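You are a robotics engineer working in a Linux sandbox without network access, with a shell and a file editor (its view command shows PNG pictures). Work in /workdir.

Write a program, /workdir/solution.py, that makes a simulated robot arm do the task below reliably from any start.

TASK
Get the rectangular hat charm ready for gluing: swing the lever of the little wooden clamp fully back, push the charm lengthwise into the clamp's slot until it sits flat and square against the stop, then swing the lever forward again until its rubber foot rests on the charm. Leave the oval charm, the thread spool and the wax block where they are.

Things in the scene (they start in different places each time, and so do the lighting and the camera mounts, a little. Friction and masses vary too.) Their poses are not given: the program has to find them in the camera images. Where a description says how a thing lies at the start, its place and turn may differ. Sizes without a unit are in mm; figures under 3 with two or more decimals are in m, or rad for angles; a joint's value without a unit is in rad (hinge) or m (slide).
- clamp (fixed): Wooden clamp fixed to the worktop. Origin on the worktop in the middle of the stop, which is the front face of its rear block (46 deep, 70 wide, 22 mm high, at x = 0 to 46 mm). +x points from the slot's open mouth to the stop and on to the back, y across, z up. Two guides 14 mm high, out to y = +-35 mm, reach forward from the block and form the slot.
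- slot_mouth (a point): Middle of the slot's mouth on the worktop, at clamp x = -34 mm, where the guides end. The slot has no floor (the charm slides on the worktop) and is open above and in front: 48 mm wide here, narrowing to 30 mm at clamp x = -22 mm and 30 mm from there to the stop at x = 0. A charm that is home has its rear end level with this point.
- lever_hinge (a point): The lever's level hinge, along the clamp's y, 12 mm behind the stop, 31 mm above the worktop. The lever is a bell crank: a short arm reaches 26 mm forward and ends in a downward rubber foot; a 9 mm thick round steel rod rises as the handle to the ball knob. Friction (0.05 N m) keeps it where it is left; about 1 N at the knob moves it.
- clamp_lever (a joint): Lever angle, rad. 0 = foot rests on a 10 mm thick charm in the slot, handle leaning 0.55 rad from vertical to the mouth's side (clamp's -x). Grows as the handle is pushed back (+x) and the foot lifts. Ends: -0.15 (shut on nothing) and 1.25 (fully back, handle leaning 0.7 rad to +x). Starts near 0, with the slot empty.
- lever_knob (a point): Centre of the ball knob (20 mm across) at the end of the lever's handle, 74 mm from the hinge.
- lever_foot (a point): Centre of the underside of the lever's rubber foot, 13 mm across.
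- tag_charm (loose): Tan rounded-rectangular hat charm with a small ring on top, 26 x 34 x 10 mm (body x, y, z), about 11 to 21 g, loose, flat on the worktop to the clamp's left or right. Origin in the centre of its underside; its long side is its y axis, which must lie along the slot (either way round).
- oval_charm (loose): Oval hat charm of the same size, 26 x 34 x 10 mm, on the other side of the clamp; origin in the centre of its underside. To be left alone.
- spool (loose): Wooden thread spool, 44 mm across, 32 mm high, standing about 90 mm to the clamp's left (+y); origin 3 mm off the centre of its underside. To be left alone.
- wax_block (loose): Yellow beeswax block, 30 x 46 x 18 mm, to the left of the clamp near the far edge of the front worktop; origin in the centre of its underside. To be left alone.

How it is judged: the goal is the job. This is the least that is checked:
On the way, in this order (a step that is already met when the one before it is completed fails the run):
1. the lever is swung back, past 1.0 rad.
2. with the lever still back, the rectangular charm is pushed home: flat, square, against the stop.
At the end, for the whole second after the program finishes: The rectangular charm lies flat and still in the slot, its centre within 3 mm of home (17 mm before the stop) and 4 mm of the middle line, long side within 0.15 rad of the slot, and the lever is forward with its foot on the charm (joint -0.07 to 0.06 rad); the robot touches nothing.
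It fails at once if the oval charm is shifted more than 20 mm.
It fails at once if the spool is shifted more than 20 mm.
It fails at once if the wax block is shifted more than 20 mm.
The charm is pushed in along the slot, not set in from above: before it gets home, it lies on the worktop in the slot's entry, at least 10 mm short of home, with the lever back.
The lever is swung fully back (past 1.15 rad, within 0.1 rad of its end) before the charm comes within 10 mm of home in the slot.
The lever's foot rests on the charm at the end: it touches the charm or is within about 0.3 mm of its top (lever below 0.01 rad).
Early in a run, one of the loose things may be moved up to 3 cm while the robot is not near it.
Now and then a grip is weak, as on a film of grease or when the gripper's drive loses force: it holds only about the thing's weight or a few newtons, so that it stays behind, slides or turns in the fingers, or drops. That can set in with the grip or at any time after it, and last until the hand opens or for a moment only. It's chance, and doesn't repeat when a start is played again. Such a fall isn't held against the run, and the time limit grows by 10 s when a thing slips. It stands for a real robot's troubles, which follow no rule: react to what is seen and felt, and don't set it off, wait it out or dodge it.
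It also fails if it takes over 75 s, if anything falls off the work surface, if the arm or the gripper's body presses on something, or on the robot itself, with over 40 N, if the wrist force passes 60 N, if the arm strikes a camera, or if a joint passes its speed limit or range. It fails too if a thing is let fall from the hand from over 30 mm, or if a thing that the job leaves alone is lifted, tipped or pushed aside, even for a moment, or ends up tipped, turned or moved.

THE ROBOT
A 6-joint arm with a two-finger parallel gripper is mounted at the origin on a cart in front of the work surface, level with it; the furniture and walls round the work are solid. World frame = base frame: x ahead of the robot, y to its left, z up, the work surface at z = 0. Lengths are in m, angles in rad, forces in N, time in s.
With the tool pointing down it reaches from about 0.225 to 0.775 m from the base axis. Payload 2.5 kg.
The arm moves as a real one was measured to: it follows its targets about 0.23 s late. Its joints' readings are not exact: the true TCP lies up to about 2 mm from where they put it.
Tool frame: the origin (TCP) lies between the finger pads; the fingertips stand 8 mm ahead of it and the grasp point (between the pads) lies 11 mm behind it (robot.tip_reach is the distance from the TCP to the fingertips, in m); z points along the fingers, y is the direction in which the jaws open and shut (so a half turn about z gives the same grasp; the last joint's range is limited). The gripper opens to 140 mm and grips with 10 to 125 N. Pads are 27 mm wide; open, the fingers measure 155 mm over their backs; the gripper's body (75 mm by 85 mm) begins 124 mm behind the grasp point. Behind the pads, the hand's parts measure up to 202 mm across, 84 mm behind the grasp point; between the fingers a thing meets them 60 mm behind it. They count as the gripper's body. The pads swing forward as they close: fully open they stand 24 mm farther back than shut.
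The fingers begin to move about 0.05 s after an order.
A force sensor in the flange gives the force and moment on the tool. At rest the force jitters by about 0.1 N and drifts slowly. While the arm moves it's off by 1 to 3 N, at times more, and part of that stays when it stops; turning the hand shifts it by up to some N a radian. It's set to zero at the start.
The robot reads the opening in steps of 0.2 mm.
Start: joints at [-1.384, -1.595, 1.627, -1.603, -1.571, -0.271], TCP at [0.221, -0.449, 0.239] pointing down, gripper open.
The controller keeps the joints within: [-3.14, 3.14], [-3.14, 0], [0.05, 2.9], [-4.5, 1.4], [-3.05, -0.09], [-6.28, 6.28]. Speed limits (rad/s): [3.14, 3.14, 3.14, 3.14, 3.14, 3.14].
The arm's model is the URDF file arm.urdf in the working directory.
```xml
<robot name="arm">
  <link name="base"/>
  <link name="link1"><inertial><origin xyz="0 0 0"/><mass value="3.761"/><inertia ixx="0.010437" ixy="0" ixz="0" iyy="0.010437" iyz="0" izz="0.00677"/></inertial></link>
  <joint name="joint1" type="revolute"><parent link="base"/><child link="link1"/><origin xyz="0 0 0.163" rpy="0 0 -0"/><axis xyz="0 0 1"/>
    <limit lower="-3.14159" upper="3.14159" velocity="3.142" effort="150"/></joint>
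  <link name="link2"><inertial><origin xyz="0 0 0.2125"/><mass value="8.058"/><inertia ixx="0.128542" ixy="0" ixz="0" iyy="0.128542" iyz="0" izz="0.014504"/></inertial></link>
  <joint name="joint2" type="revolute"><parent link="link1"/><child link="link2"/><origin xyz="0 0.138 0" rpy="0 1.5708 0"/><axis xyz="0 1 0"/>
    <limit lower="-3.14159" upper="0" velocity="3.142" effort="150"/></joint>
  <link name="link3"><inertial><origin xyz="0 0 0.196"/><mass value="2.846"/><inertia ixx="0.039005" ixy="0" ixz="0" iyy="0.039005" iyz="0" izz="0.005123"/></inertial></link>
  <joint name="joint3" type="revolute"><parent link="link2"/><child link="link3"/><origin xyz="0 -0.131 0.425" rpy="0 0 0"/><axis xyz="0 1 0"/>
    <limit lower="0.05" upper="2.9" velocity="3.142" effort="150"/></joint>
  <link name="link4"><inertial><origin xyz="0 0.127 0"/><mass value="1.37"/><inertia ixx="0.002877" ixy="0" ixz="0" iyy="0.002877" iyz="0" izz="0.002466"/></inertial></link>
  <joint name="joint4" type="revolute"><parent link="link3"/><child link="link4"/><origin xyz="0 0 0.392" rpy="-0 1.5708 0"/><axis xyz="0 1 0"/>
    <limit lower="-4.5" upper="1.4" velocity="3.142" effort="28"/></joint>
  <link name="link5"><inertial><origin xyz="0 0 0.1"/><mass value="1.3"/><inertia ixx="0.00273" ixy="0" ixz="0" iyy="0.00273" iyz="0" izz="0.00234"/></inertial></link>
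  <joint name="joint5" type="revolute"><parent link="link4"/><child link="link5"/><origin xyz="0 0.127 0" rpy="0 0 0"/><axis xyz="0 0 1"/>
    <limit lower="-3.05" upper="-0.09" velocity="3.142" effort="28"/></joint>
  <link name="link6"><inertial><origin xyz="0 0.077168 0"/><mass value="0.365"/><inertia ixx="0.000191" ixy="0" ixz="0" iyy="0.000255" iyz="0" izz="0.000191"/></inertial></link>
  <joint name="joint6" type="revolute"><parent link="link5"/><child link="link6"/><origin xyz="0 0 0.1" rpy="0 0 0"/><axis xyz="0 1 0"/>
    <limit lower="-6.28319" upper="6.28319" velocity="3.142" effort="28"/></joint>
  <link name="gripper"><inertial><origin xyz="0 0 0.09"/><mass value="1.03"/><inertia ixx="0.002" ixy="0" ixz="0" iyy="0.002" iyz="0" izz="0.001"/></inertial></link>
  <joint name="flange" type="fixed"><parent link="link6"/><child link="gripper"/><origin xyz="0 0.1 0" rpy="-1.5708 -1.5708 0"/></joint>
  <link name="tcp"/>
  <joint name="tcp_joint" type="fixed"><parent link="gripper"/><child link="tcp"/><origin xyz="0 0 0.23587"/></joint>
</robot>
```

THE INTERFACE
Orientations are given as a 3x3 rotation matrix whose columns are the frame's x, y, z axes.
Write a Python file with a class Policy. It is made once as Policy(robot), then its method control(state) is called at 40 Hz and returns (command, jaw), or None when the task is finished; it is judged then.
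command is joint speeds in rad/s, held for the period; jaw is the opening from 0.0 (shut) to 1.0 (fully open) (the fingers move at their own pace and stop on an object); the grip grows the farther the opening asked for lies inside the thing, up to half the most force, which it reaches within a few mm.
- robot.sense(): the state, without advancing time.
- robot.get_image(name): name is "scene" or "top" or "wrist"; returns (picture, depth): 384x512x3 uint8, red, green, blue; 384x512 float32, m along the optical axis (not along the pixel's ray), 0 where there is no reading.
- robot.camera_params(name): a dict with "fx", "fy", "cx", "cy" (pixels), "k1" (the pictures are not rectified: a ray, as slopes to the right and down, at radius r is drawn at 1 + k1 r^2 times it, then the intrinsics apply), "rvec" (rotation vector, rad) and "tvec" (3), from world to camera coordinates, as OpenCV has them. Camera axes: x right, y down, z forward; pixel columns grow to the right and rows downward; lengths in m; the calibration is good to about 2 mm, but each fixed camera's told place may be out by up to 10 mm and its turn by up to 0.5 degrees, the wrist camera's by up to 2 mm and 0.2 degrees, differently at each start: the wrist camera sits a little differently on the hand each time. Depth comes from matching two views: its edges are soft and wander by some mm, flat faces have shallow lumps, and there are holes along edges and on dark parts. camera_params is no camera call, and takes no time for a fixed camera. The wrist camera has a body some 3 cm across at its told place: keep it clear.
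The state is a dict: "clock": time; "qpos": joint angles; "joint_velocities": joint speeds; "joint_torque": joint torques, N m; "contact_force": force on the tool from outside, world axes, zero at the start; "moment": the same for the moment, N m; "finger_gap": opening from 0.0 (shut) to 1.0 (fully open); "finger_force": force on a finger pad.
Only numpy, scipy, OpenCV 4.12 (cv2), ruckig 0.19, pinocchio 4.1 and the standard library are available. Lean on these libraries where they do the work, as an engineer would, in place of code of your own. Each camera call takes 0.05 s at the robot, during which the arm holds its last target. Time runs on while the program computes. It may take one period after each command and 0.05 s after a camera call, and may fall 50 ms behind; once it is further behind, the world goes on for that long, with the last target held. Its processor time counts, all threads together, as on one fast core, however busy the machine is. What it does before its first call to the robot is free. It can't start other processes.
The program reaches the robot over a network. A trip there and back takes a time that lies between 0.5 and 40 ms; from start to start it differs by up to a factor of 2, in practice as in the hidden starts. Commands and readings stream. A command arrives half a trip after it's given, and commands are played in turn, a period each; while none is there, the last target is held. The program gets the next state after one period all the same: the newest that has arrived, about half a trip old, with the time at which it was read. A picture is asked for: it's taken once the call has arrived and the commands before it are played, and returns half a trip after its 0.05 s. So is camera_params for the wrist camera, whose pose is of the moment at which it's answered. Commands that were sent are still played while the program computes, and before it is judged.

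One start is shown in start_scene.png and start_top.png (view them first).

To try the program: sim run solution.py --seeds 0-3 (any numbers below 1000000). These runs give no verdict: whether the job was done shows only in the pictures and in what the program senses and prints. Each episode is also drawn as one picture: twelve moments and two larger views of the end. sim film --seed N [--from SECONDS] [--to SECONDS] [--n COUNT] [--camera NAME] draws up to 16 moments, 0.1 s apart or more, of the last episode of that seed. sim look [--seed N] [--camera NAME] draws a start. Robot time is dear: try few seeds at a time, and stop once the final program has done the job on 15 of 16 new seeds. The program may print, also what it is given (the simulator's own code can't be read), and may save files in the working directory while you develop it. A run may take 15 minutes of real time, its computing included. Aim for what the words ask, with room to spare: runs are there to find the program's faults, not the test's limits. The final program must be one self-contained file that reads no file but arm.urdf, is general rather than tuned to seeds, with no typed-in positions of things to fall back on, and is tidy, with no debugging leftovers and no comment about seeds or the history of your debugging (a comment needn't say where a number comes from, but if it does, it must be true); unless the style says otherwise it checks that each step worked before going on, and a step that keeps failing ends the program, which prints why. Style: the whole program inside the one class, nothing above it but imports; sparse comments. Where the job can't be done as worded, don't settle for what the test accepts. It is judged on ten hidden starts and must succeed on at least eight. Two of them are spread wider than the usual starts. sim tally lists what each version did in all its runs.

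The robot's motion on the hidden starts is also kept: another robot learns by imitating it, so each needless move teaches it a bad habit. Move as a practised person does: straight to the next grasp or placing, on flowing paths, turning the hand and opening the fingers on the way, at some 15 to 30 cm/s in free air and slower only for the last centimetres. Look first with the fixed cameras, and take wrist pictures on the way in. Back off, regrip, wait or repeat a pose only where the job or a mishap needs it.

View /workdir/start_scene.png

View /workdir/start_top.png

```bash
cd /workdir; ls -la; sim --help; sim run --help; sim film --help; sim look --help; nproc; python3 -V
```

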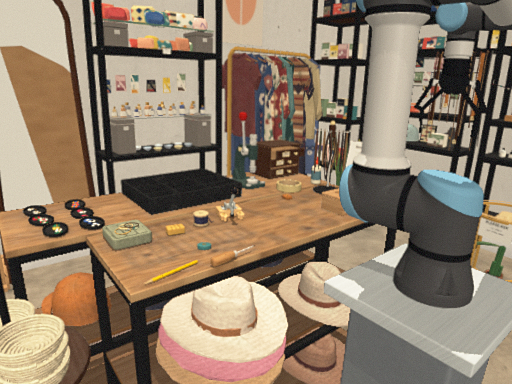

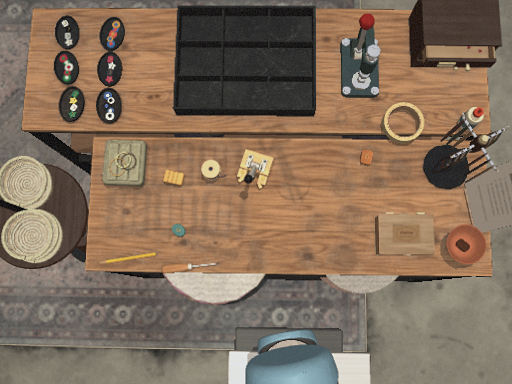

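```text
total 712
drwxr-xr-x  3 agent agent   4096 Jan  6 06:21 .
drwxr-xr-x 23 root  root    4096 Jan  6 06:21 ..
-rw-r--r--  1 agent agent   2854 Jan  1  1970 arm.urdf
drwxr-xr-x  2 agent agent   4096 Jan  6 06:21 pics
-rw-r--r--  1 agent agent 372236 Jan  1  1970 start_scene.png
-rw-r--r--  1 agent agent 338739 Jan  1  1970 start_top.png
usage: sim [-h] {run,look,film,tally} ...

positional arguments:
  {run,look,film,tally}

options:
  -h, --help            show this help message and exit
usage: sim run [-h] [--seeds SEEDS] [--film] program

positional arguments:
  program

options:
  -h, --help     show this help message and exit
  --seeds SEEDS
  --film
usage: sim film [-h] [--seed SEED] [--from START] [--to STOP] [--n N]
                [--camera CAMERA]

options:
  -h, --help       show this help message and exit
  --seed SEED
  --from START
  --to STOP
  --n N
  --camera CAMERA
usage: sim look [-h] [--seed SEED] [--camera CAMERA]

options:
  -h, --help       show this help message and exit
  --seed SEED
  --camera CAMERA
4
Python 3.13.15
```

```bash
cd /workdir; mkdir -p data; cat > probe.py <<'E'
import numpy as np, pickle, time, os
class Policy:
    def __init__(s, robot):
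        s.r=robot
    def control(s, st):
        d={}
        for n in ("top","scene","wrist"):
            d[n]=(s.r.get_image(n), s.r.camera_params(n))
        d['st']=st
        k=len(os.listdir('data'))
        pickle.dump(d,open(f'data/p{time.time():.3f}.pkl','wb'))
        print(st, s.r.tip_reach, [d[n][1] for n in ("top","scene","wrist")], dir(s.r))
        return None
E
sim run probe.py --seeds 0-5; ls data pics
```

```text
seed 0: ran (1.47 s)
  peaks (forces smoothed over 0.04 s; joint_speed as a share of its limit): {'wrist_N': 0.02, 'joint_speed': 0.0}
  printed:
    {'clock': 0.0, 'qpos': array([-1.384308, -1.5945  ,  1.627212, -1.6035  , -1.5708  , -0.27132 ]), 'joint_velocities': array([ 5.27320443e-04, -4.71479009e-04, -3.83435651e-04, -1.29958862e-03,
           -7.07421259e-04,  7.62546789e-05]), 'joint_torque': array([ 5.58268093e-02, -2.25000836e+01, -2.36982284e+01, -2.71236634e+00,
           -6.21792370e-03,  2.64927459e-02]), 'contact_force': array([0., 0., 0.]), 'moment': array([-6.47303613e-05, -9.10776864e-04,  5.50938397e-04]), 'finger_force': 0.0, 'finger_gap': 0.9997714285714285} 0.008 [{'fx': 591.5143448035117, 'fy': 591.5143448035117, 'cx': 253.77868432812787, 'cy': 191.13137055377177, 'k1': -0.04463984310559535, 'rvec': array([ 2.12960946, -2.12976521,  0.19114157]), 'tvec': array([0.10539845, 0.52925732, 1.30740114])}, {'fx': 360.98122290601555, 'fy': 360.98122290601555, 'cx': 253.75058301395703, 'cy': 189.90023771792735, 'k1': -0.05976265272548824, 'rvec': array([ 0.93114674, -1.97699783,  1.41555509]), 'tvec': array([0.35900841, 0.17054335, 0.69917867])}, {'fx': 368.24859001288957, 'fy': 368.24859001288957, 'cx': 250.50270339641702, 'cy': 189.96133027925686, 'k1': -0.0753762991478922, 'rvec': array([-0.69380479,  2.98114175,  0.37900983]), 'tvec': array([0.02187686, 0.45204359, 0.58656996])}] ['MotionError', '__class__', '__delattr__', '__dict__', '__dir__', '__doc__', '__eq__', '__format__', '__ge__', '__getattribute__', '__getstate__',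 '__gt__', '__hash__', '__init__', '__init_subclass__', '__le__', '__lt__', '__module__', '__ne__', '__new__', '__reduce__', '__reduce_ex__', '__repr__', '__setattr__', '__sizeof__', '__str__', '__subclasshook__', '__weakref__', 'camera_params', 'get_image', 'sense', 'tip_reach']
seed 1: ran (1.46 s)
  peaks (forces smoothed over 0.04 s; joint_speed as a share of its limit): {'wrist_N': 0.02, 'joint_speed': 0.0}
  printed:
    {'clock': 0.0, 'qpos': array([-1.384296, -1.5945  ,  1.6272  , -1.603512, -1.5708  , -0.271296]), 'joint_velocities': array([-2.76404299e-04,  9.50908799e-05, -2.12015020e-04, -8.64241590e-04,
            1.52909382e-03,  1.09037073e-03]), 'joint_torque': array([  0.07022017, -22.58712019, -23.66537775,  -2.70250935,
             0.06712744,   0.06175254]), 'contact_force': array([0., 0., 0.]), 'moment': array([0.01055642, 0.00703721, 0.00397778]), 'finger_force': 0.0, 'finger_gap': 0.9997714285714285} 0.008 [{'fx': 591.5143448035117, 'fy': 591.5143448035117, 'cx': 253.77868432812787, 'cy': 191.13137055377177, 'k1': -0.04463984310559535, 'rvec': array([ 2.12276742, -2.16320091,  0.16691924]), 'tvec': array([0.10270105, 0.48937871, 1.3132096 ])}, {'fx': 360.98122290601555, 'fy': 360.98122290601555, 'cx': 253.75058301395703, 'cy': 189.90023771792735, 'k1': -0.05976265272548824, 'rvec': array([ 0.98162864, -1.95099277,  1.40973491]), 'tvec': array([0.39989951, 0.180287  , 0.68580573])}, {'fx': 368.24859001288957, 'fy': 368.24859001288957, 'cx': 250.50270339641702, 'cy': 189.96133027925686, 'k1': -0.0753762991478922, 'rvec': array([-0.69380479,  2.98114175,  0.37900983]), 'tvec': array([0.02187747, 0.45204331, 0.58657127])}] ['MotionError', '__class__', '__delattr__', '__dict__', '__dir__', '__doc__', '__eq__', '__format__', '__ge__', '__getattribute__', '__getstate__', '__gt__', '__hash__', '__init__', '__init_subclass__', '__le__', '__lt__', '__module__', '__ne__', '__new__', '__reduce__', '__reduce_ex__', '__repr__', '__setattr__', '__sizeof__',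 '__str__', '__subclasshook__', '__weakref__', 'camera_params', 'get_image', 'sense', 'tip_reach']
seed 2: ran (1.46 s)
  peaks (forces smoothed over 0.04 s; joint_speed as a share of its limit): {'wrist_N': 0.02, 'joint_speed': 0.0}
  printed:
    {'clock': 0.0, 'qpos': array([-1.384284, -1.594488,  1.627212, -1.6035  , -1.570812, -0.271284]), 'joint_velocities': array([-0.00042134, -0.00063056,  0.00151957, -0.00039653,  0.00096593,
           -0.00077836]), 'joint_torque': array([ 5.60652503e-02, -2.26456271e+01, -2.37008222e+01, -2.71368952e+00,
           -1.95285201e-04, -4.78679274e-02]), 'contact_force': array([0., 0., 0.]), 'moment': array([-0.00016205,  0.00153362,  0.00115649]), 'finger_force': 0.0, 'finger_gap': 0.9997714285714285} 0.008 [{'fx': 591.5143448035117, 'fy': 591.5143448035117, 'cx': 253.77868432812787, 'cy': 191.13137055377177, 'k1': -0.04463984310559535, 'rvec': array([ 2.09471202, -2.15949604,  0.17923216]), 'tvec': array([0.1101274 , 0.51205391, 1.33616313])}, {'fx': 360.98122290601555, 'fy': 360.98122290601555, 'cx': 253.75058301395703, 'cy': 189.90023771792735, 'k1': -0.05976265272548824, 'rvec': array([ 0.97953747, -1.96701307,  1.41514092]), 'tvec': array([0.36231734, 0.17870263, 0.70300868])}, {'fx': 368.24859001288957, 'fy': 368.24859001288957, 'cx': 250.50270339641702, 'cy': 189.96133027925686, 'k1': -0.0753762991478922, 'rvec': array([-0.69380479,  2.98114175,  0.37900983]), 'tvec': array([0.02187898, 0.45204126, 0.58657193])}] ['MotionError', '__class__', '__delattr__', '__dict__', '__dir__', '__doc__', '__eq__', '__format__', '__ge__', '__getattribute__', '__getstate__', '__gt__', '__hash__', '__init__', '__init_subclass__', '__le__', '__lt__', '__module__', '__ne__', '__new__', '__reduce__', '__reduce_ex__', '__repr__', '__setattr__', '__sizeof__', '__str__', '__subclasshook__', '__weakref__', 'camera_params', 'get_image', 'sense', 'tip_reach']
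seed 3: ran (1.47 s)
  peaks (forces smoothed over 0.04 s; joint_speed as a share of its limit): {'wrist_N': 0.02, 'joint_speed': 0.0}
  printed:
    {'clock': 0.0, 'qpos': array([-1.384296, -1.5945  ,  1.6272  , -1.6035  , -1.570776, -0.271296]), 'joint_velocities': array([-6.12746470e-04,  4.70917609e-04,  9.07667553e-04, -1.65168248e-04,
            3.20821863e-05, -5.05417605e-04]), 'joint_torque': array([ 5.12732629e-04, -2.27439246e+01, -2.37157753e+01, -2.63922484e+00,
            3.11257187e-02, -9.57511188e-03]), 'contact_force': array([0., 0., 0.]), 'moment': array([-0.00831048,  0.00130165,  0.00633529]), 'finger_force': 0.0, 'finger_gap': 0.9997714285714285} 0.008 [{'fx': 591.5143448035117, 'fy': 591.5143448035117, 'cx': 253.77868432812787, 'cy': 191.13137055377177, 'k1': -0.04463984310559535, 'rvec': array([ 2.12410475, -2.15061011,  0.16963039]), 'tvec': array([0.09629663, 0.50817444, 1.3356073 ])}, {'fx': 360.98122290601555, 'fy': 360.98122290601555, 'cx': 253.75058301395703, 'cy': 189.90023771792735, 'k1': -0.05976265272548824, 'rvec': array([ 1.0112437 , -1.9405012 ,  1.43461858]), 'tvec': array([0.38054152, 0.20399424, 0.69681307])}, {'fx': 368.24859001288957, 'fy': 368.24859001288957, 'cx': 250.50270339641702, 'cy': 189.96133027925686, 'k1': -0.0753762991478922, 'rvec': array([-0.69380479,  2.98114175,  0.37900983]), 'tvec': array([0.02187752, 0.45204292, 0.58657069])}] ['MotionError', '__class__', '__delattr__', '__dict__', '__dir__', '__doc__', '__eq__', '__format__', '__ge__', '__getattribute__', '__getstate__', '__gt__', '__hash__', '__init__', '__init_subclass__', '__le__', '__lt__', '__module__', '__ne__', '__new__', '__reduce__', '__reduce_ex__', '__repr__', '__setattr__', '__sizeof__', '__str__', '__subclasshook__', '__weakref__', 'camera_params', 'get_image', 'sense', 'tip_reach']
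seed 4: ran (1.47 s)
  peaks (forces smoothed over 0.04 s; joint_speed as a share of its limit): {'wrist_N': 0.02, 'joint_speed': 0.0}
  printed:
    {'clock': 0.0, 'qpos': array([-1.384296, -1.594488,  1.6272  , -1.603488, -1.570788, -0.271296]), 'joint_velocities': array([-0.0001809 ,  0.00016543,  0.00044989, -0.00133466, -0.00027475,
            0.00035272]), 'joint_torque': array([  0.04448993, -22.69712592, -23.71607263,  -2.68736826,
            -0.05955405,  -0.03637789]), 'contact_force': array([0., 0., 0.]), 'moment': array([ 0.00147422, -0.00275727,  0.01290269]), 'finger_force': 0.0, 'finger_gap': 0.9997714285714285} 0.008 [{'fx': 591.5143448035117, 'fy': 591.5143448035117, 'cx': 253.77868432812787, 'cy': 191.13137055377177, 'k1': -0.04463984310559535, 'rvec': array([ 2.09286214, -2.16724964,  0.19747459]), 'tvec': array([0.10281295, 0.52402772, 1.29481192])}, {'fx': 360.98122290601555, 'fy': 360.98122290601555, 'cx': 253.75058301395703, 'cy': 189.90023771792735, 'k1': -0.05976265272548824, 'rvec': array([ 0.99040526, -1.98046364,  1.41364147]), 'tvec': array([0.38433046, 0.19156518, 0.71376787])}, {'fx': 368.24859001288957, 'fy': 368.24859001288957, 'cx': 250.50270339641702, 'cy': 189.96133027925686, 'k1': -0.0753762991478922, 'rvec': array([-0.69380517,  2.98114188,  0.37900994]), 'tvec': array([0.02187728, 0.45204391, 0.58657141])}] ['MotionError', '__class__', '__delattr__', '__dict__', '__dir__', '__doc__', '__eq__', '__format__', '__ge__', '__getattribute__', '__getstate__', '__gt__', '__hash__', '__init__', '__init_subclass__', '__le__', '__lt__', '__module__', '__ne__', '__new__', '__reduce__', '__reduce_ex__', '__repr__', '__setattr__', '__sizeof__', '__str__', '__subclasshook__', '__weakref__', 'camera_params', 'get_image', 'sense', 'tip_reach']
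seed 5: ran (1.47 s)
  peaks (forces smoothed over 0.04 s; joint_speed as a share of its limit): {'wrist_N': 0.02, 'joint_speed': 0.0}
  printed:
    {'clock': 0.0, 'qpos': array([-1.384296, -1.5945  ,  1.6272  , -1.603512, -1.570788, -0.27132 ]), 'joint_velocities': array([ 2.61944613e-04,  1.11682372e-03,  2.13844431e-04, -1.85321982e-03,
            6.19891865e-04,  5.79806317e-05]), 'joint_torque': array([  0.05105524, -22.81877491, -23.7825534 ,  -2.65677608,
            -0.0773684 ,   0.03084431]), 'contact_force': array([0., 0., 0.]), 'moment': array([-0.01241743, -0.00436735, -0.00105938]), 'finger_force': 0.0, 'finger_gap': 0.9997714285714285} 0.008 [{'fx': 591.5143448035117, 'fy': 591.5143448035117, 'cx': 253.77868432812787, 'cy': 191.13137055377177, 'k1': -0.04463984310559535, 'rvec': array([ 2.10170993, -2.1490335 ,  0.20038208]), 'tvec': array([0.10091769, 0.51523097, 1.32617956])}, {'fx': 360.98122290601555, 'fy': 360.98122290601555, 'cx': 253.75058301395703, 'cy': 189.90023771792735, 'k1': -0.05976265272548824, 'rvec': array([ 0.96315043, -1.92227897,  1.4360922 ]), 'tvec': array([0.40349041, 0.19869171, 0.69284012])}, {'fx': 368.24859001288957, 'fy': 368.24859001288957, 'cx': 250.50270339641702, 'cy': 189.96133027925686, 'k1': -0.0753762991478922, 'rvec': array([-0.69380517,  2.98114188,  0.37900994]), 'tvec': array([0.0218787 , 0.45204144, 0.58657098])}] ['MotionError', '__class__', '__delattr__', '__dict__', '__dir__', '__doc__', '__eq__', '__format__', '__ge__', '__getattribute__', '__getstate__', '__gt__', '__hash__', '__init__', '__init_subclass__', '__le__', '__lt__', '__module__', '__ne__', '__new__', '__reduce__', '__reduce_ex__', '__repr__', '__setattr__', '__sizeof__', '__str__', '__subclasshook__', '__weakref__', 'camera_params', 'get_image', 'sense', 'tip_reach']
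6 run
data:
p1799216513.242.pkl
p1799216513.538.pkl
p1799216513.733.pkl
p1799216513.903.pkl
p1799216525.069.pkl
p1799216525.113.pkl

pics:
```

```bash
cd /workdir; cat > v.py <<'E'
import numpy as np,pickle,glob,cv2
fs=sorted(glob.glob('data/p*.pkl'))
D=[pickle.load(open(f,'rb')) for f in fs]
rows=[]
for d in D:
    (im,dp),c=d['top']
    rows.append(cv2.resize(im[120:290,70:510],None,fx=2,fy=2,interpolation=cv2.INTER_CUBIC))
cv2.imwrite('a.png',np.vstack([np.hstack(rows[i:i+2]) for i in (0,2,4)])[...,::-1])
def cloud(dp,c):
    K=np.array([[c['fx'],0,c['cx']],[0,c['fy'],c['cy']],[0,0,1]])
    u,v=np.meshgrid(np.arange(512.),np.arange(384.))
    r=cv2.undistortPoints(np.stack([u,v],-1).reshape(-1,1,2),K,np.array([c['k1'],0,0,0])).reshape(384,512,2)
    P=np.dstack([r,np.ones((384,512))])*dp[...,None]
    R=cv2.Rodrigues(c['rvec'])[0]
    return (P-c['tvec'])@R
rows=[]
for d in D:
    (im,dp),c=d['top']
    z=cloud(dp,c)[...,2]
    o=cv2.applyColorMap(np.clip((z+.015)/.06*255,0,255).astype('u1'),cv2.COLORMAP_TURBO);o[dp==0]=0
    rows.append(cv2.resize(o[120:290,70:510],None,fx=2,fy=2,interpolation=cv2.INTER_NEAREST))
cv2.imwrite('b.png',np.vstack([np.hstack(rows[i:i+2]) for i in (0,2,4)]))
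cv2.imwrite('c.png',D[0]['wrist'][0][0][...,::-1])
import pinocchio as pin
m=pin.buildModelFromUrdf('arm.urdf');dt=m.createData()
pin.framesForwardKinematics(m,dt,D[0]['st']['qpos']);T=dt.oMf[m.getFrameId('tcp')];print(T)
for n in ('top','scene','wrist'):
    c=D[0][n][1];R=cv2.Rodrigues(c['rvec'])[0];print(n,-R.T@c['tvec'])
C=pin.SE3(R.T,-R.T@c['tvec']);print(T.inverse()*C)
E
python3 v.py
```

View /workdir/a.png

View /workdir/b.png

View /workdir/c.png

```text
  R =
    0.441976    -0.897027 -2.38279e-05
   -0.897027    -0.441976  2.26635e-05
-3.08611e-05  1.13575e-05           -1
  p =  0.220996 -0.448513  0.239181

top [0.27535726 0.08942887 1.40564577]
scene [-0.26905963  0.65621669  0.39295835]
wrist [ 0.27779724 -0.51468844  0.45476492]
  R =
-0.000451298    -0.968182    -0.250245
           1 -0.000487265  8.17705e-05
-0.000201104    -0.250245     0.968183
  p =  0.0844591 -0.0217022  -0.215587
```

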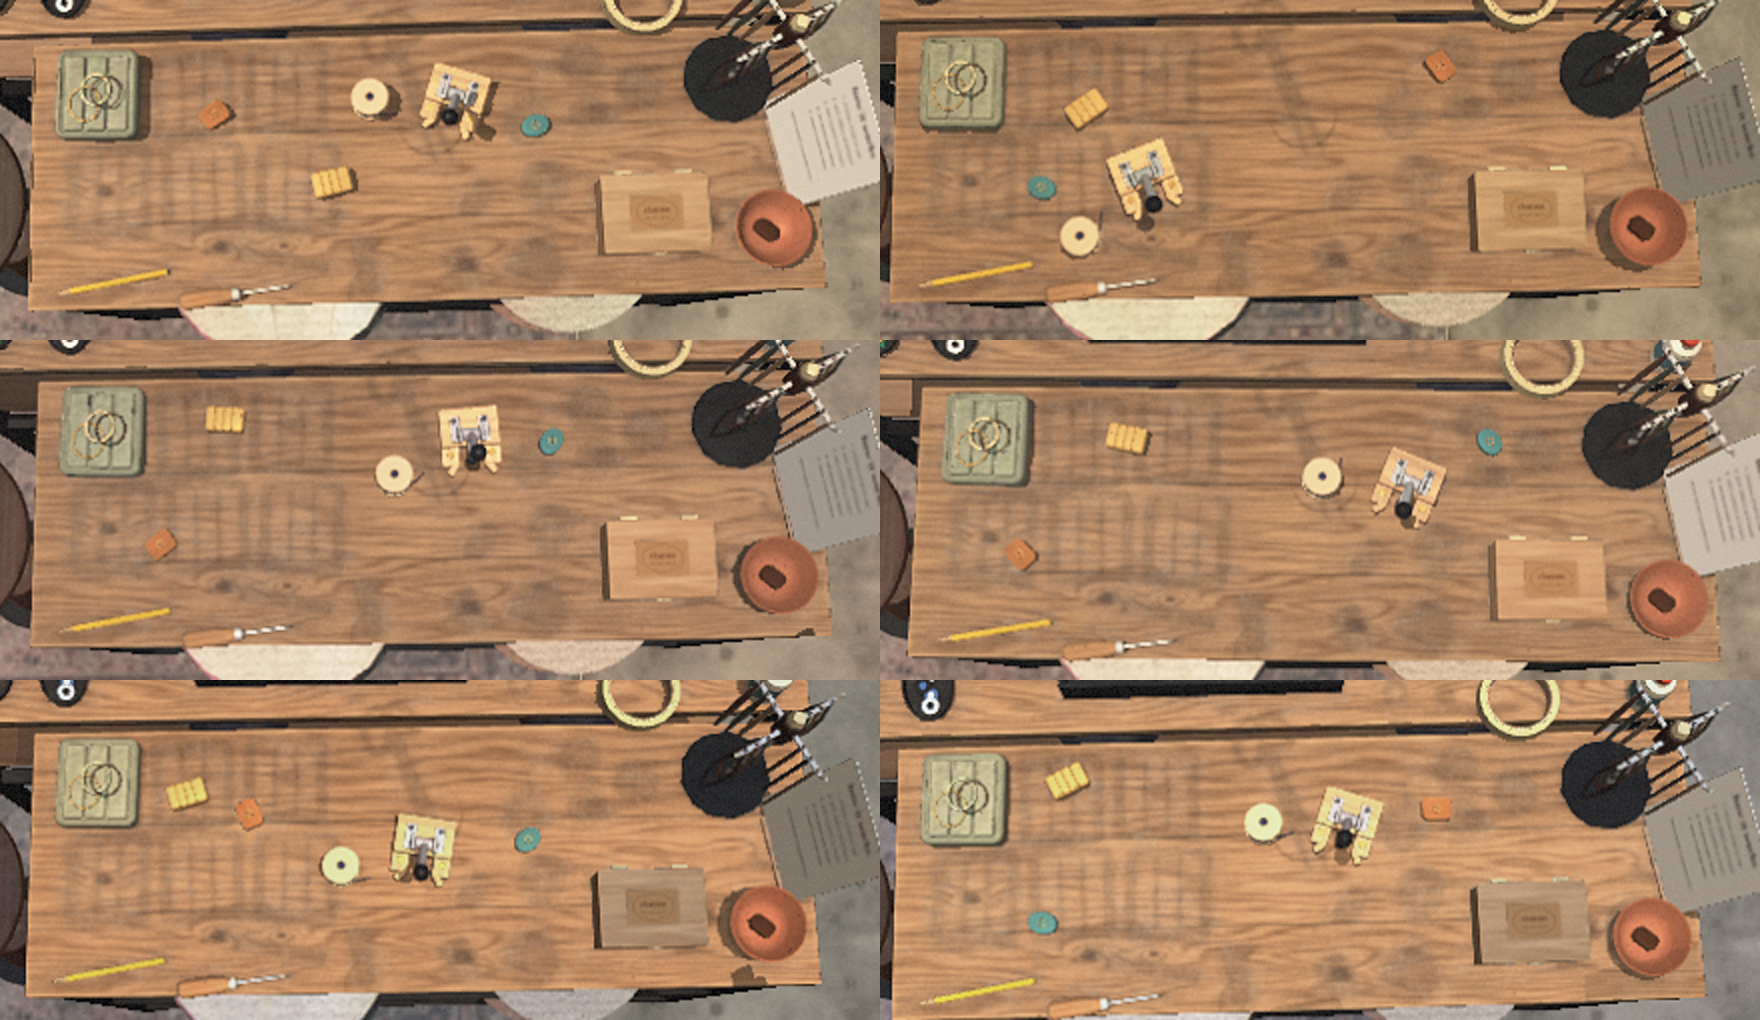

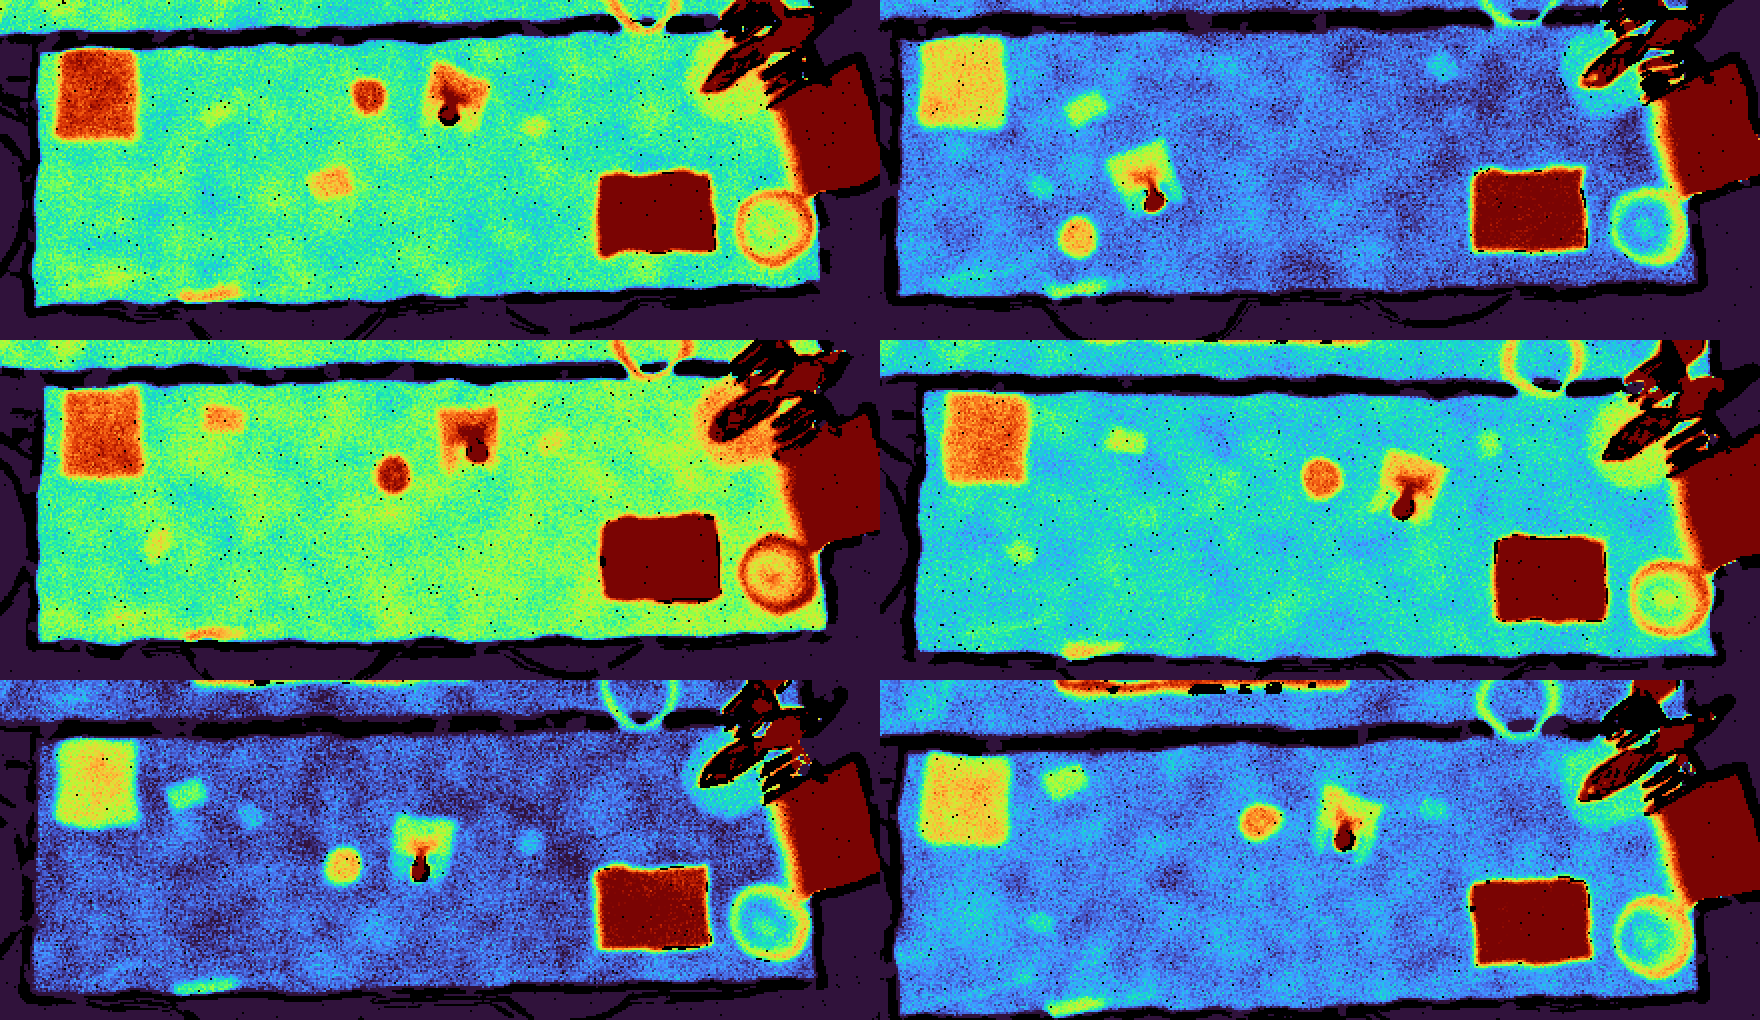

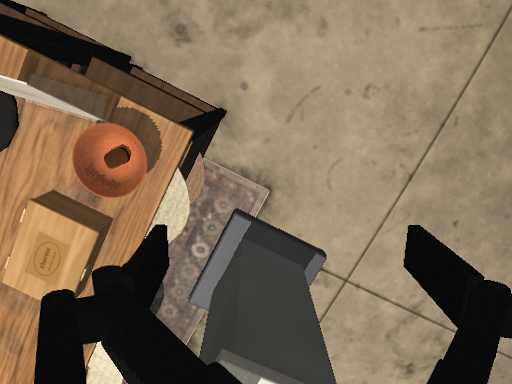

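```bash
cd /workdir; for s in $(seq 10 33); do sim look --seed $s --camera top; done | tail -2; ls pics | head -3; cat > m.py <<'E'
import cv2,glob,numpy as np
fs=sorted(glob.glob('pics/*top*'))
ims=[cv2.imread(f) for f in fs];print(ims[0].shape)
ims=[i[125:285,80:500] for i in ims][:24]
cv2.imwrite('a.png',np.vstack([np.hstack(ims[i:i+4]) for i in range(0,24,4)]))
E
python3 m.py
```

View /workdir/a.png

```text
picture: /workdir/pics/look_23.png
picture: /workdir/pics/look_24.png
look_1.png
look_10.png
look_11.png
Traceback (most recent call last):
  File "/workdir/m.py", line 3, in <module>
    ims=[cv2.imread(f) for f in fs];print(ims[0].shape)
                                          ~~~^^^
IndexError: list index out of range
```

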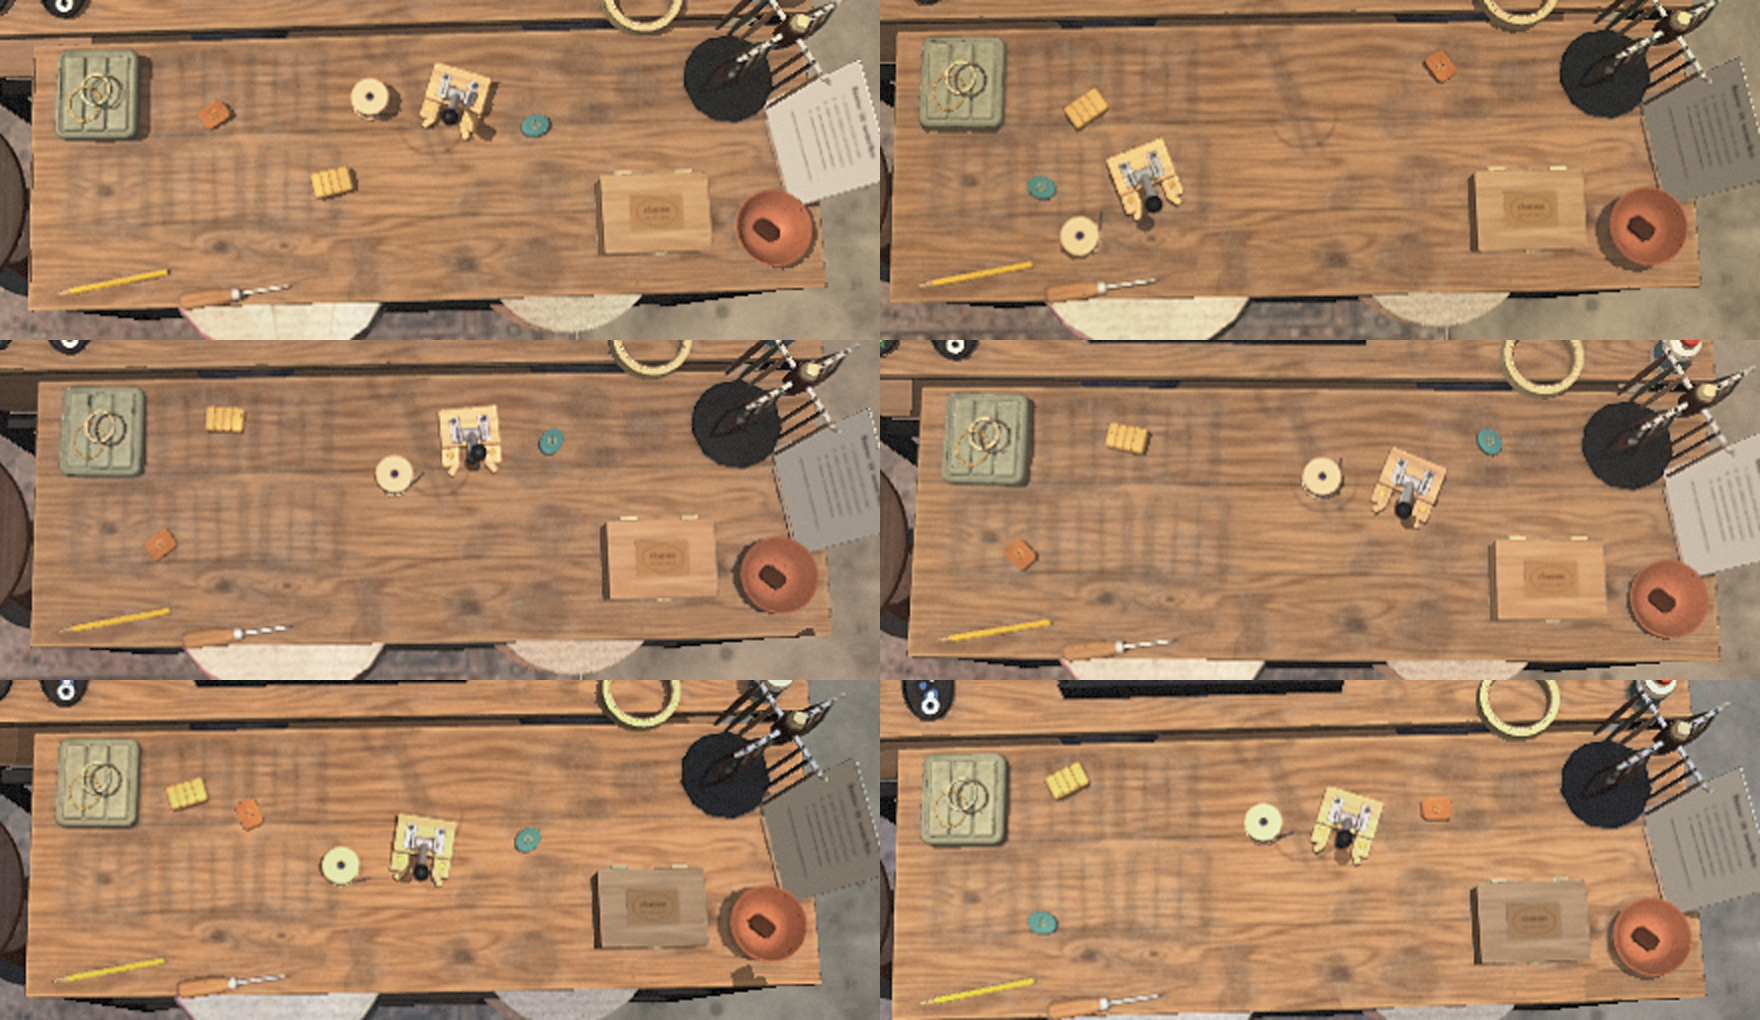

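```bash
cd /workdir; sed -i "s/sorted(glob.glob('pics\/\*top\*'))/[f'pics\/look_{i}.png' for i in range(1,25)]/" m.py; python3 m.py
```

View /workdir/a.png

```text
(384, 512, 3)
```

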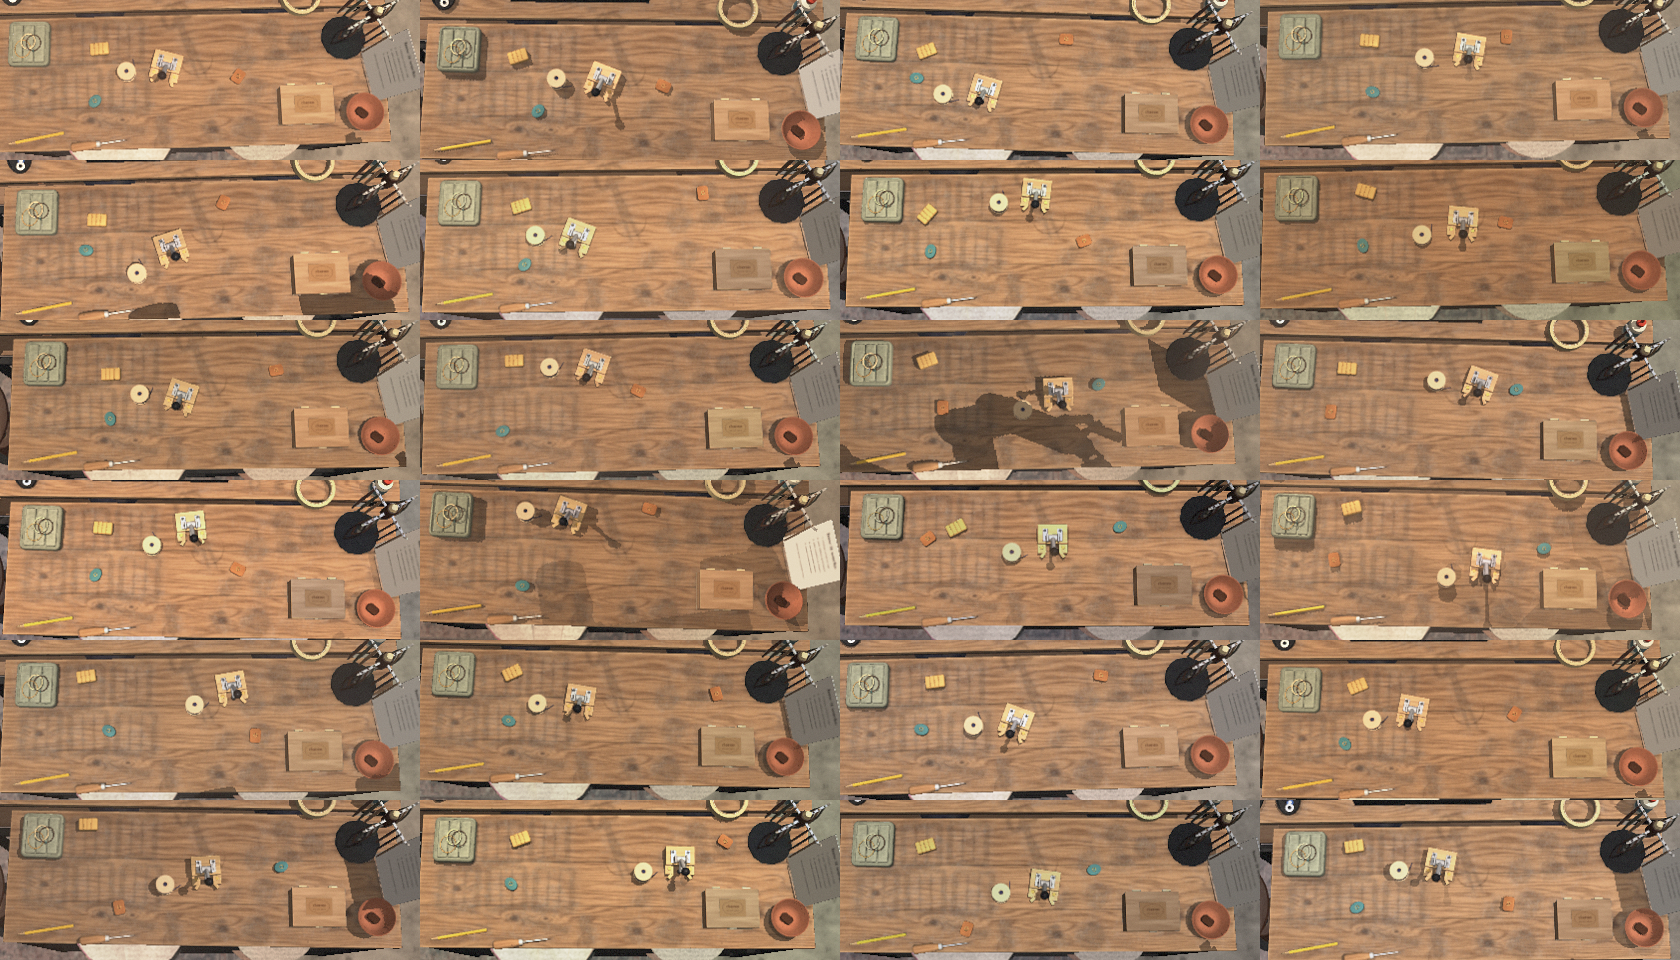

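```bash
cd /workdir; cat > u.py <<'E'
import numpy as np,pickle,glob,cv2
def cloud(dp,c):
    K=np.array([[c['fx'],0,c['cx']],[0,c['fy'],c['cy']],[0,0,1]])
    u,v=np.meshgrid(np.arange(512.),np.arange(384.))
    r=cv2.undistortPoints(np.stack([u,v],-1).reshape(-1,1,2),K,np.array([c['k1'],0,0,0])).reshape(384,512,2)
    P=np.dstack([r,np.ones((384,512))])*dp[...,None]
    R=cv2.Rodrigues(c['rvec'])[0]
    return (P-c['tvec'])@R
E
cat > v.py <<'E'
from u import *
D=[pickle.load(open(f,'rb')) for f in sorted(glob.glob('data/p*.pkl'))]
np.set_printoptions(linewidth=250)
H=np.full((30,34),-9)
for d in D:
  for n in ('top',):
    (im,dp),c=d[n];P=cloud(dp,c)[dp>0]
    i=((0.95-P[:,0])/.02).astype(int);j=((0.1-P[:,1])/.02).astype(int)
    k=(i>=0)&(i<30)&(j>=0)&(j<34)
    np.maximum.at(H,(i[k],j[k]),(P[k,2]*100).astype(int))
print('    ',' '.join('%3d'%(10-2*j) for j in range(34)))
for i in range(30):print('%3d '%(95-2*i),' '.join('%3d'%h for h in H[i]))
rows=[]
for i in [1,2,6,8,11,14,15,21]:
    im=cv2.imread(f'pics/look_{i}.png')[125:285,80:500].astype('f4')
    im=cv2.GaussianBlur(im,(0,0),1)+1
    a=np.log(im[...,2]/im[...,1]);b=np.log(im[...,1]/im[...,0])
    a-=np.median(a);b-=np.median(b)
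    rows.append(np.hstack([cv2.resize(cv2.applyColorMap(np.clip(128+x*300,0,255).astype('u1'),cv2.COLORMAP_TURBO),None,fx=1,fy=1) for x in (a,b)]))
cv2.imwrite('a.png',np.hstack([np.vstack(rows[:4]),np.vstack(rows[4:])]))
E
python3 v.py
```

View /workdir/a.png

```text
      10   8   6   4   2   0  -2  -4  -6  -8 -10 -12 -14 -16 -18 -20 -22 -24 -26 -28 -30 -32 -34 -36 -38 -40 -42 -44 -46 -48 -50 -52 -54 -56
 95    5   6   5   5   5   5   5   4   1   1   1   3   8   8   6   2   1   7  15  15  15  15  14  14  14  14  14  13  10   3   0  -9  -9  -9
 93    3   3   2   2   2   3   5   4   1   2   1  11  10  10   9   2   2  12  15  15  15  16  15  15  15  15  15  14  10  -9  -3  -5  -9  -9
 91    3   3   3   3   3   3   5   5   1   2   3  16  16  15   9   1   1  12  15  15  15  15  15  15  15  15  15  15   9   1  -9  -9  -9  -9
 89    4   5   4   4   4   4   5   5   1   2  10  19  19  16   8   3   1  13  15  15  15  15  15  15  16  16  15  14   6  -9  -9  -9  -9  -9
 87    3   5   4   4   3   3   5   5   2   2  21  24  23  17   4   4   1  12  15  15  15  15  15  15  16  15  15  14   7  -6  -9  -9  -9  -9
 85    3   3   2   2   2   3   5   5   2   2  27  27  24  15   6   3   1  13  15  15  15  15  15  15  15  15  15  14  -1  -9  -9  -9  -9  -9
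 83    3   3   2   2   2   3   5   5   2  25  29  29  26  16   9   2   2  12  15  15  15  15  15  15  15  15  14  10   0  -9  -9  -9  -9  -9
 81    4   5   5   4   4   4   5   3   2   2  28  29  21  20   6   1   2   1  13  13  13  13  14  13  13  13  13  10   0  -7  -9  -9  -9  -9
 79    4   5   4   4   4   4   5   4   1   3  15  20  21  19   3   1   1   1  11  12  12  11  11  11  11  11  11   2   0  -7  -9  -9  -9  -9
 77    3   3   2   2   2   3   5   4   2   2   3  19  19   4   3   2   1   1   1   1   1   1   2   2   1   1   2   1   0  -6  -9  -9  -9  -9
 75    3   3   2   2   2   3   6   4   1   1   1   3   3   3   3   1   2   3   3   1   1   1   1   1   2   2   2   2   0  -9  -9  -9  -9  -9
 73    4   5   5   5   5   5   5   4   1   1   1   1   1   2   1   3   3   3   3   3   1   1   1   2   7   7   5   2  -1  -8  -9  -9  -9  -9
 71    5   5   5   6   5   5   6   4   2   1   2   2   2   2   2   3   2   2   4   3   2   1   1   9  10  10   7   3   0  -6  -8  -5  -9  -9
 69    1   1   1   1   1   2   2   1   1   1   1   1   1   1   2   3   2   1   3   3   2   1   9  11  10  11   6   2   0   0  -3  -4  -9  -9
 67    1   1   1   1   2   1   1   1   1   1   1   1   1   1   2   4   3   3   2   4   2  18  14  13   9   7   4   7   4   2  -7  -9  -9  -9
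 65    1   1   1   1   1   1   1   1   1   1   1   1   1   1   1   2   3   3   2   1   1  19  19  15  12  10  13  10   2  -5  -9  -9  -9  -9
 63    1   1   1   1   2   2   1   1   1   1   2   1   1   1   2   1   2   1   1   1   2  20  20  20  20  20  12   8  -6  -8  -9  -9  -9  -9
 61    3   2   1   2   4   3   3   3   3   1   2   1   2   1   1   1   2   1   2   2   6  25  25  23  21  19   8   2  -1  -5  -9  -9  -9  -9
 59    4   4   1   2   4   4   4   4   3   1   1   2   1   2   1   1   1   1   2  21  21  26  27  25  20  10   8   4   9  -9  -9  -9  -9  -9
 57    4   3   1   3   6   7   8   5   3   3   2   2   2   2   1   1   2   2   2  21  23  25  25  19  15  17  18  17  -9  -9  -9  -9  -9  -9
 55    3   4   4   4  10   9  11   8   4   4   3   2   2   1   1   1   1   2   2  21  20  12   3  17  20  18  19  18  14   8  -9  -9  -9  -9
 53    3   4   4   3   3   5  11   2   6   5   3   1   1   1   2   1   1   1   2   2   2   2   2  11  21  17  19  18  15  -9  -9  -9  -9  -9
 51    2   4   4   3   3   9   9   9  10   4   2   1   1   2   2   2   1   1   1   2   1   2   1   1   8  16  19  20  -9  -9  -9  -2  -9  -9
 49    3   2   2   5   3   1   1   8  10   2   2   1   1   1   3   3   2   3   3   3   2   1   1   1   6  15  18  19  13   7   0  -9  -9  -9
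 47    3   1   2   9   1   1   1   1   1   1   2   2   1   6   7   6   6   7   7   7   5   2   1   2   7  14  19  19  -6  -7  -9  -4  -9  -9
 45    1   1   1   1   1   1   1   2   2   1   1   2   1   6   7   6   7   7   7   7   6   2   3   4   6  13  18  18  14   0  -1  -7  -9  -9
 43    1   1   1   1   2   2   1   1   1   1   1   1   2   6   7   7   7   7   7   7   6   3   4   4   4   9  17  17   0  -9  -9  -9  -9  -9
 41    1   1   1   1   1   1   1   2   1   1   1   1   4   6   7   7   7   7   7   7   6   3   4   3   3   4   4   0  -4  -7  -9  -9  -9  -9
 39    1   2   1   1   1   2   1   2   1   1   1   1   4   6   7   7   7   7   7   7   6   3   4   3   3   4   4   1  -3  -9  -9  -9  -9  -9
 37    1   2   2   1   1   1   2   1   1   1   1   1   2   5   5   5   5   6   5   5   3   2   4   4   4   4   3   1  -2  -9  -9  -9  -9  -9
```

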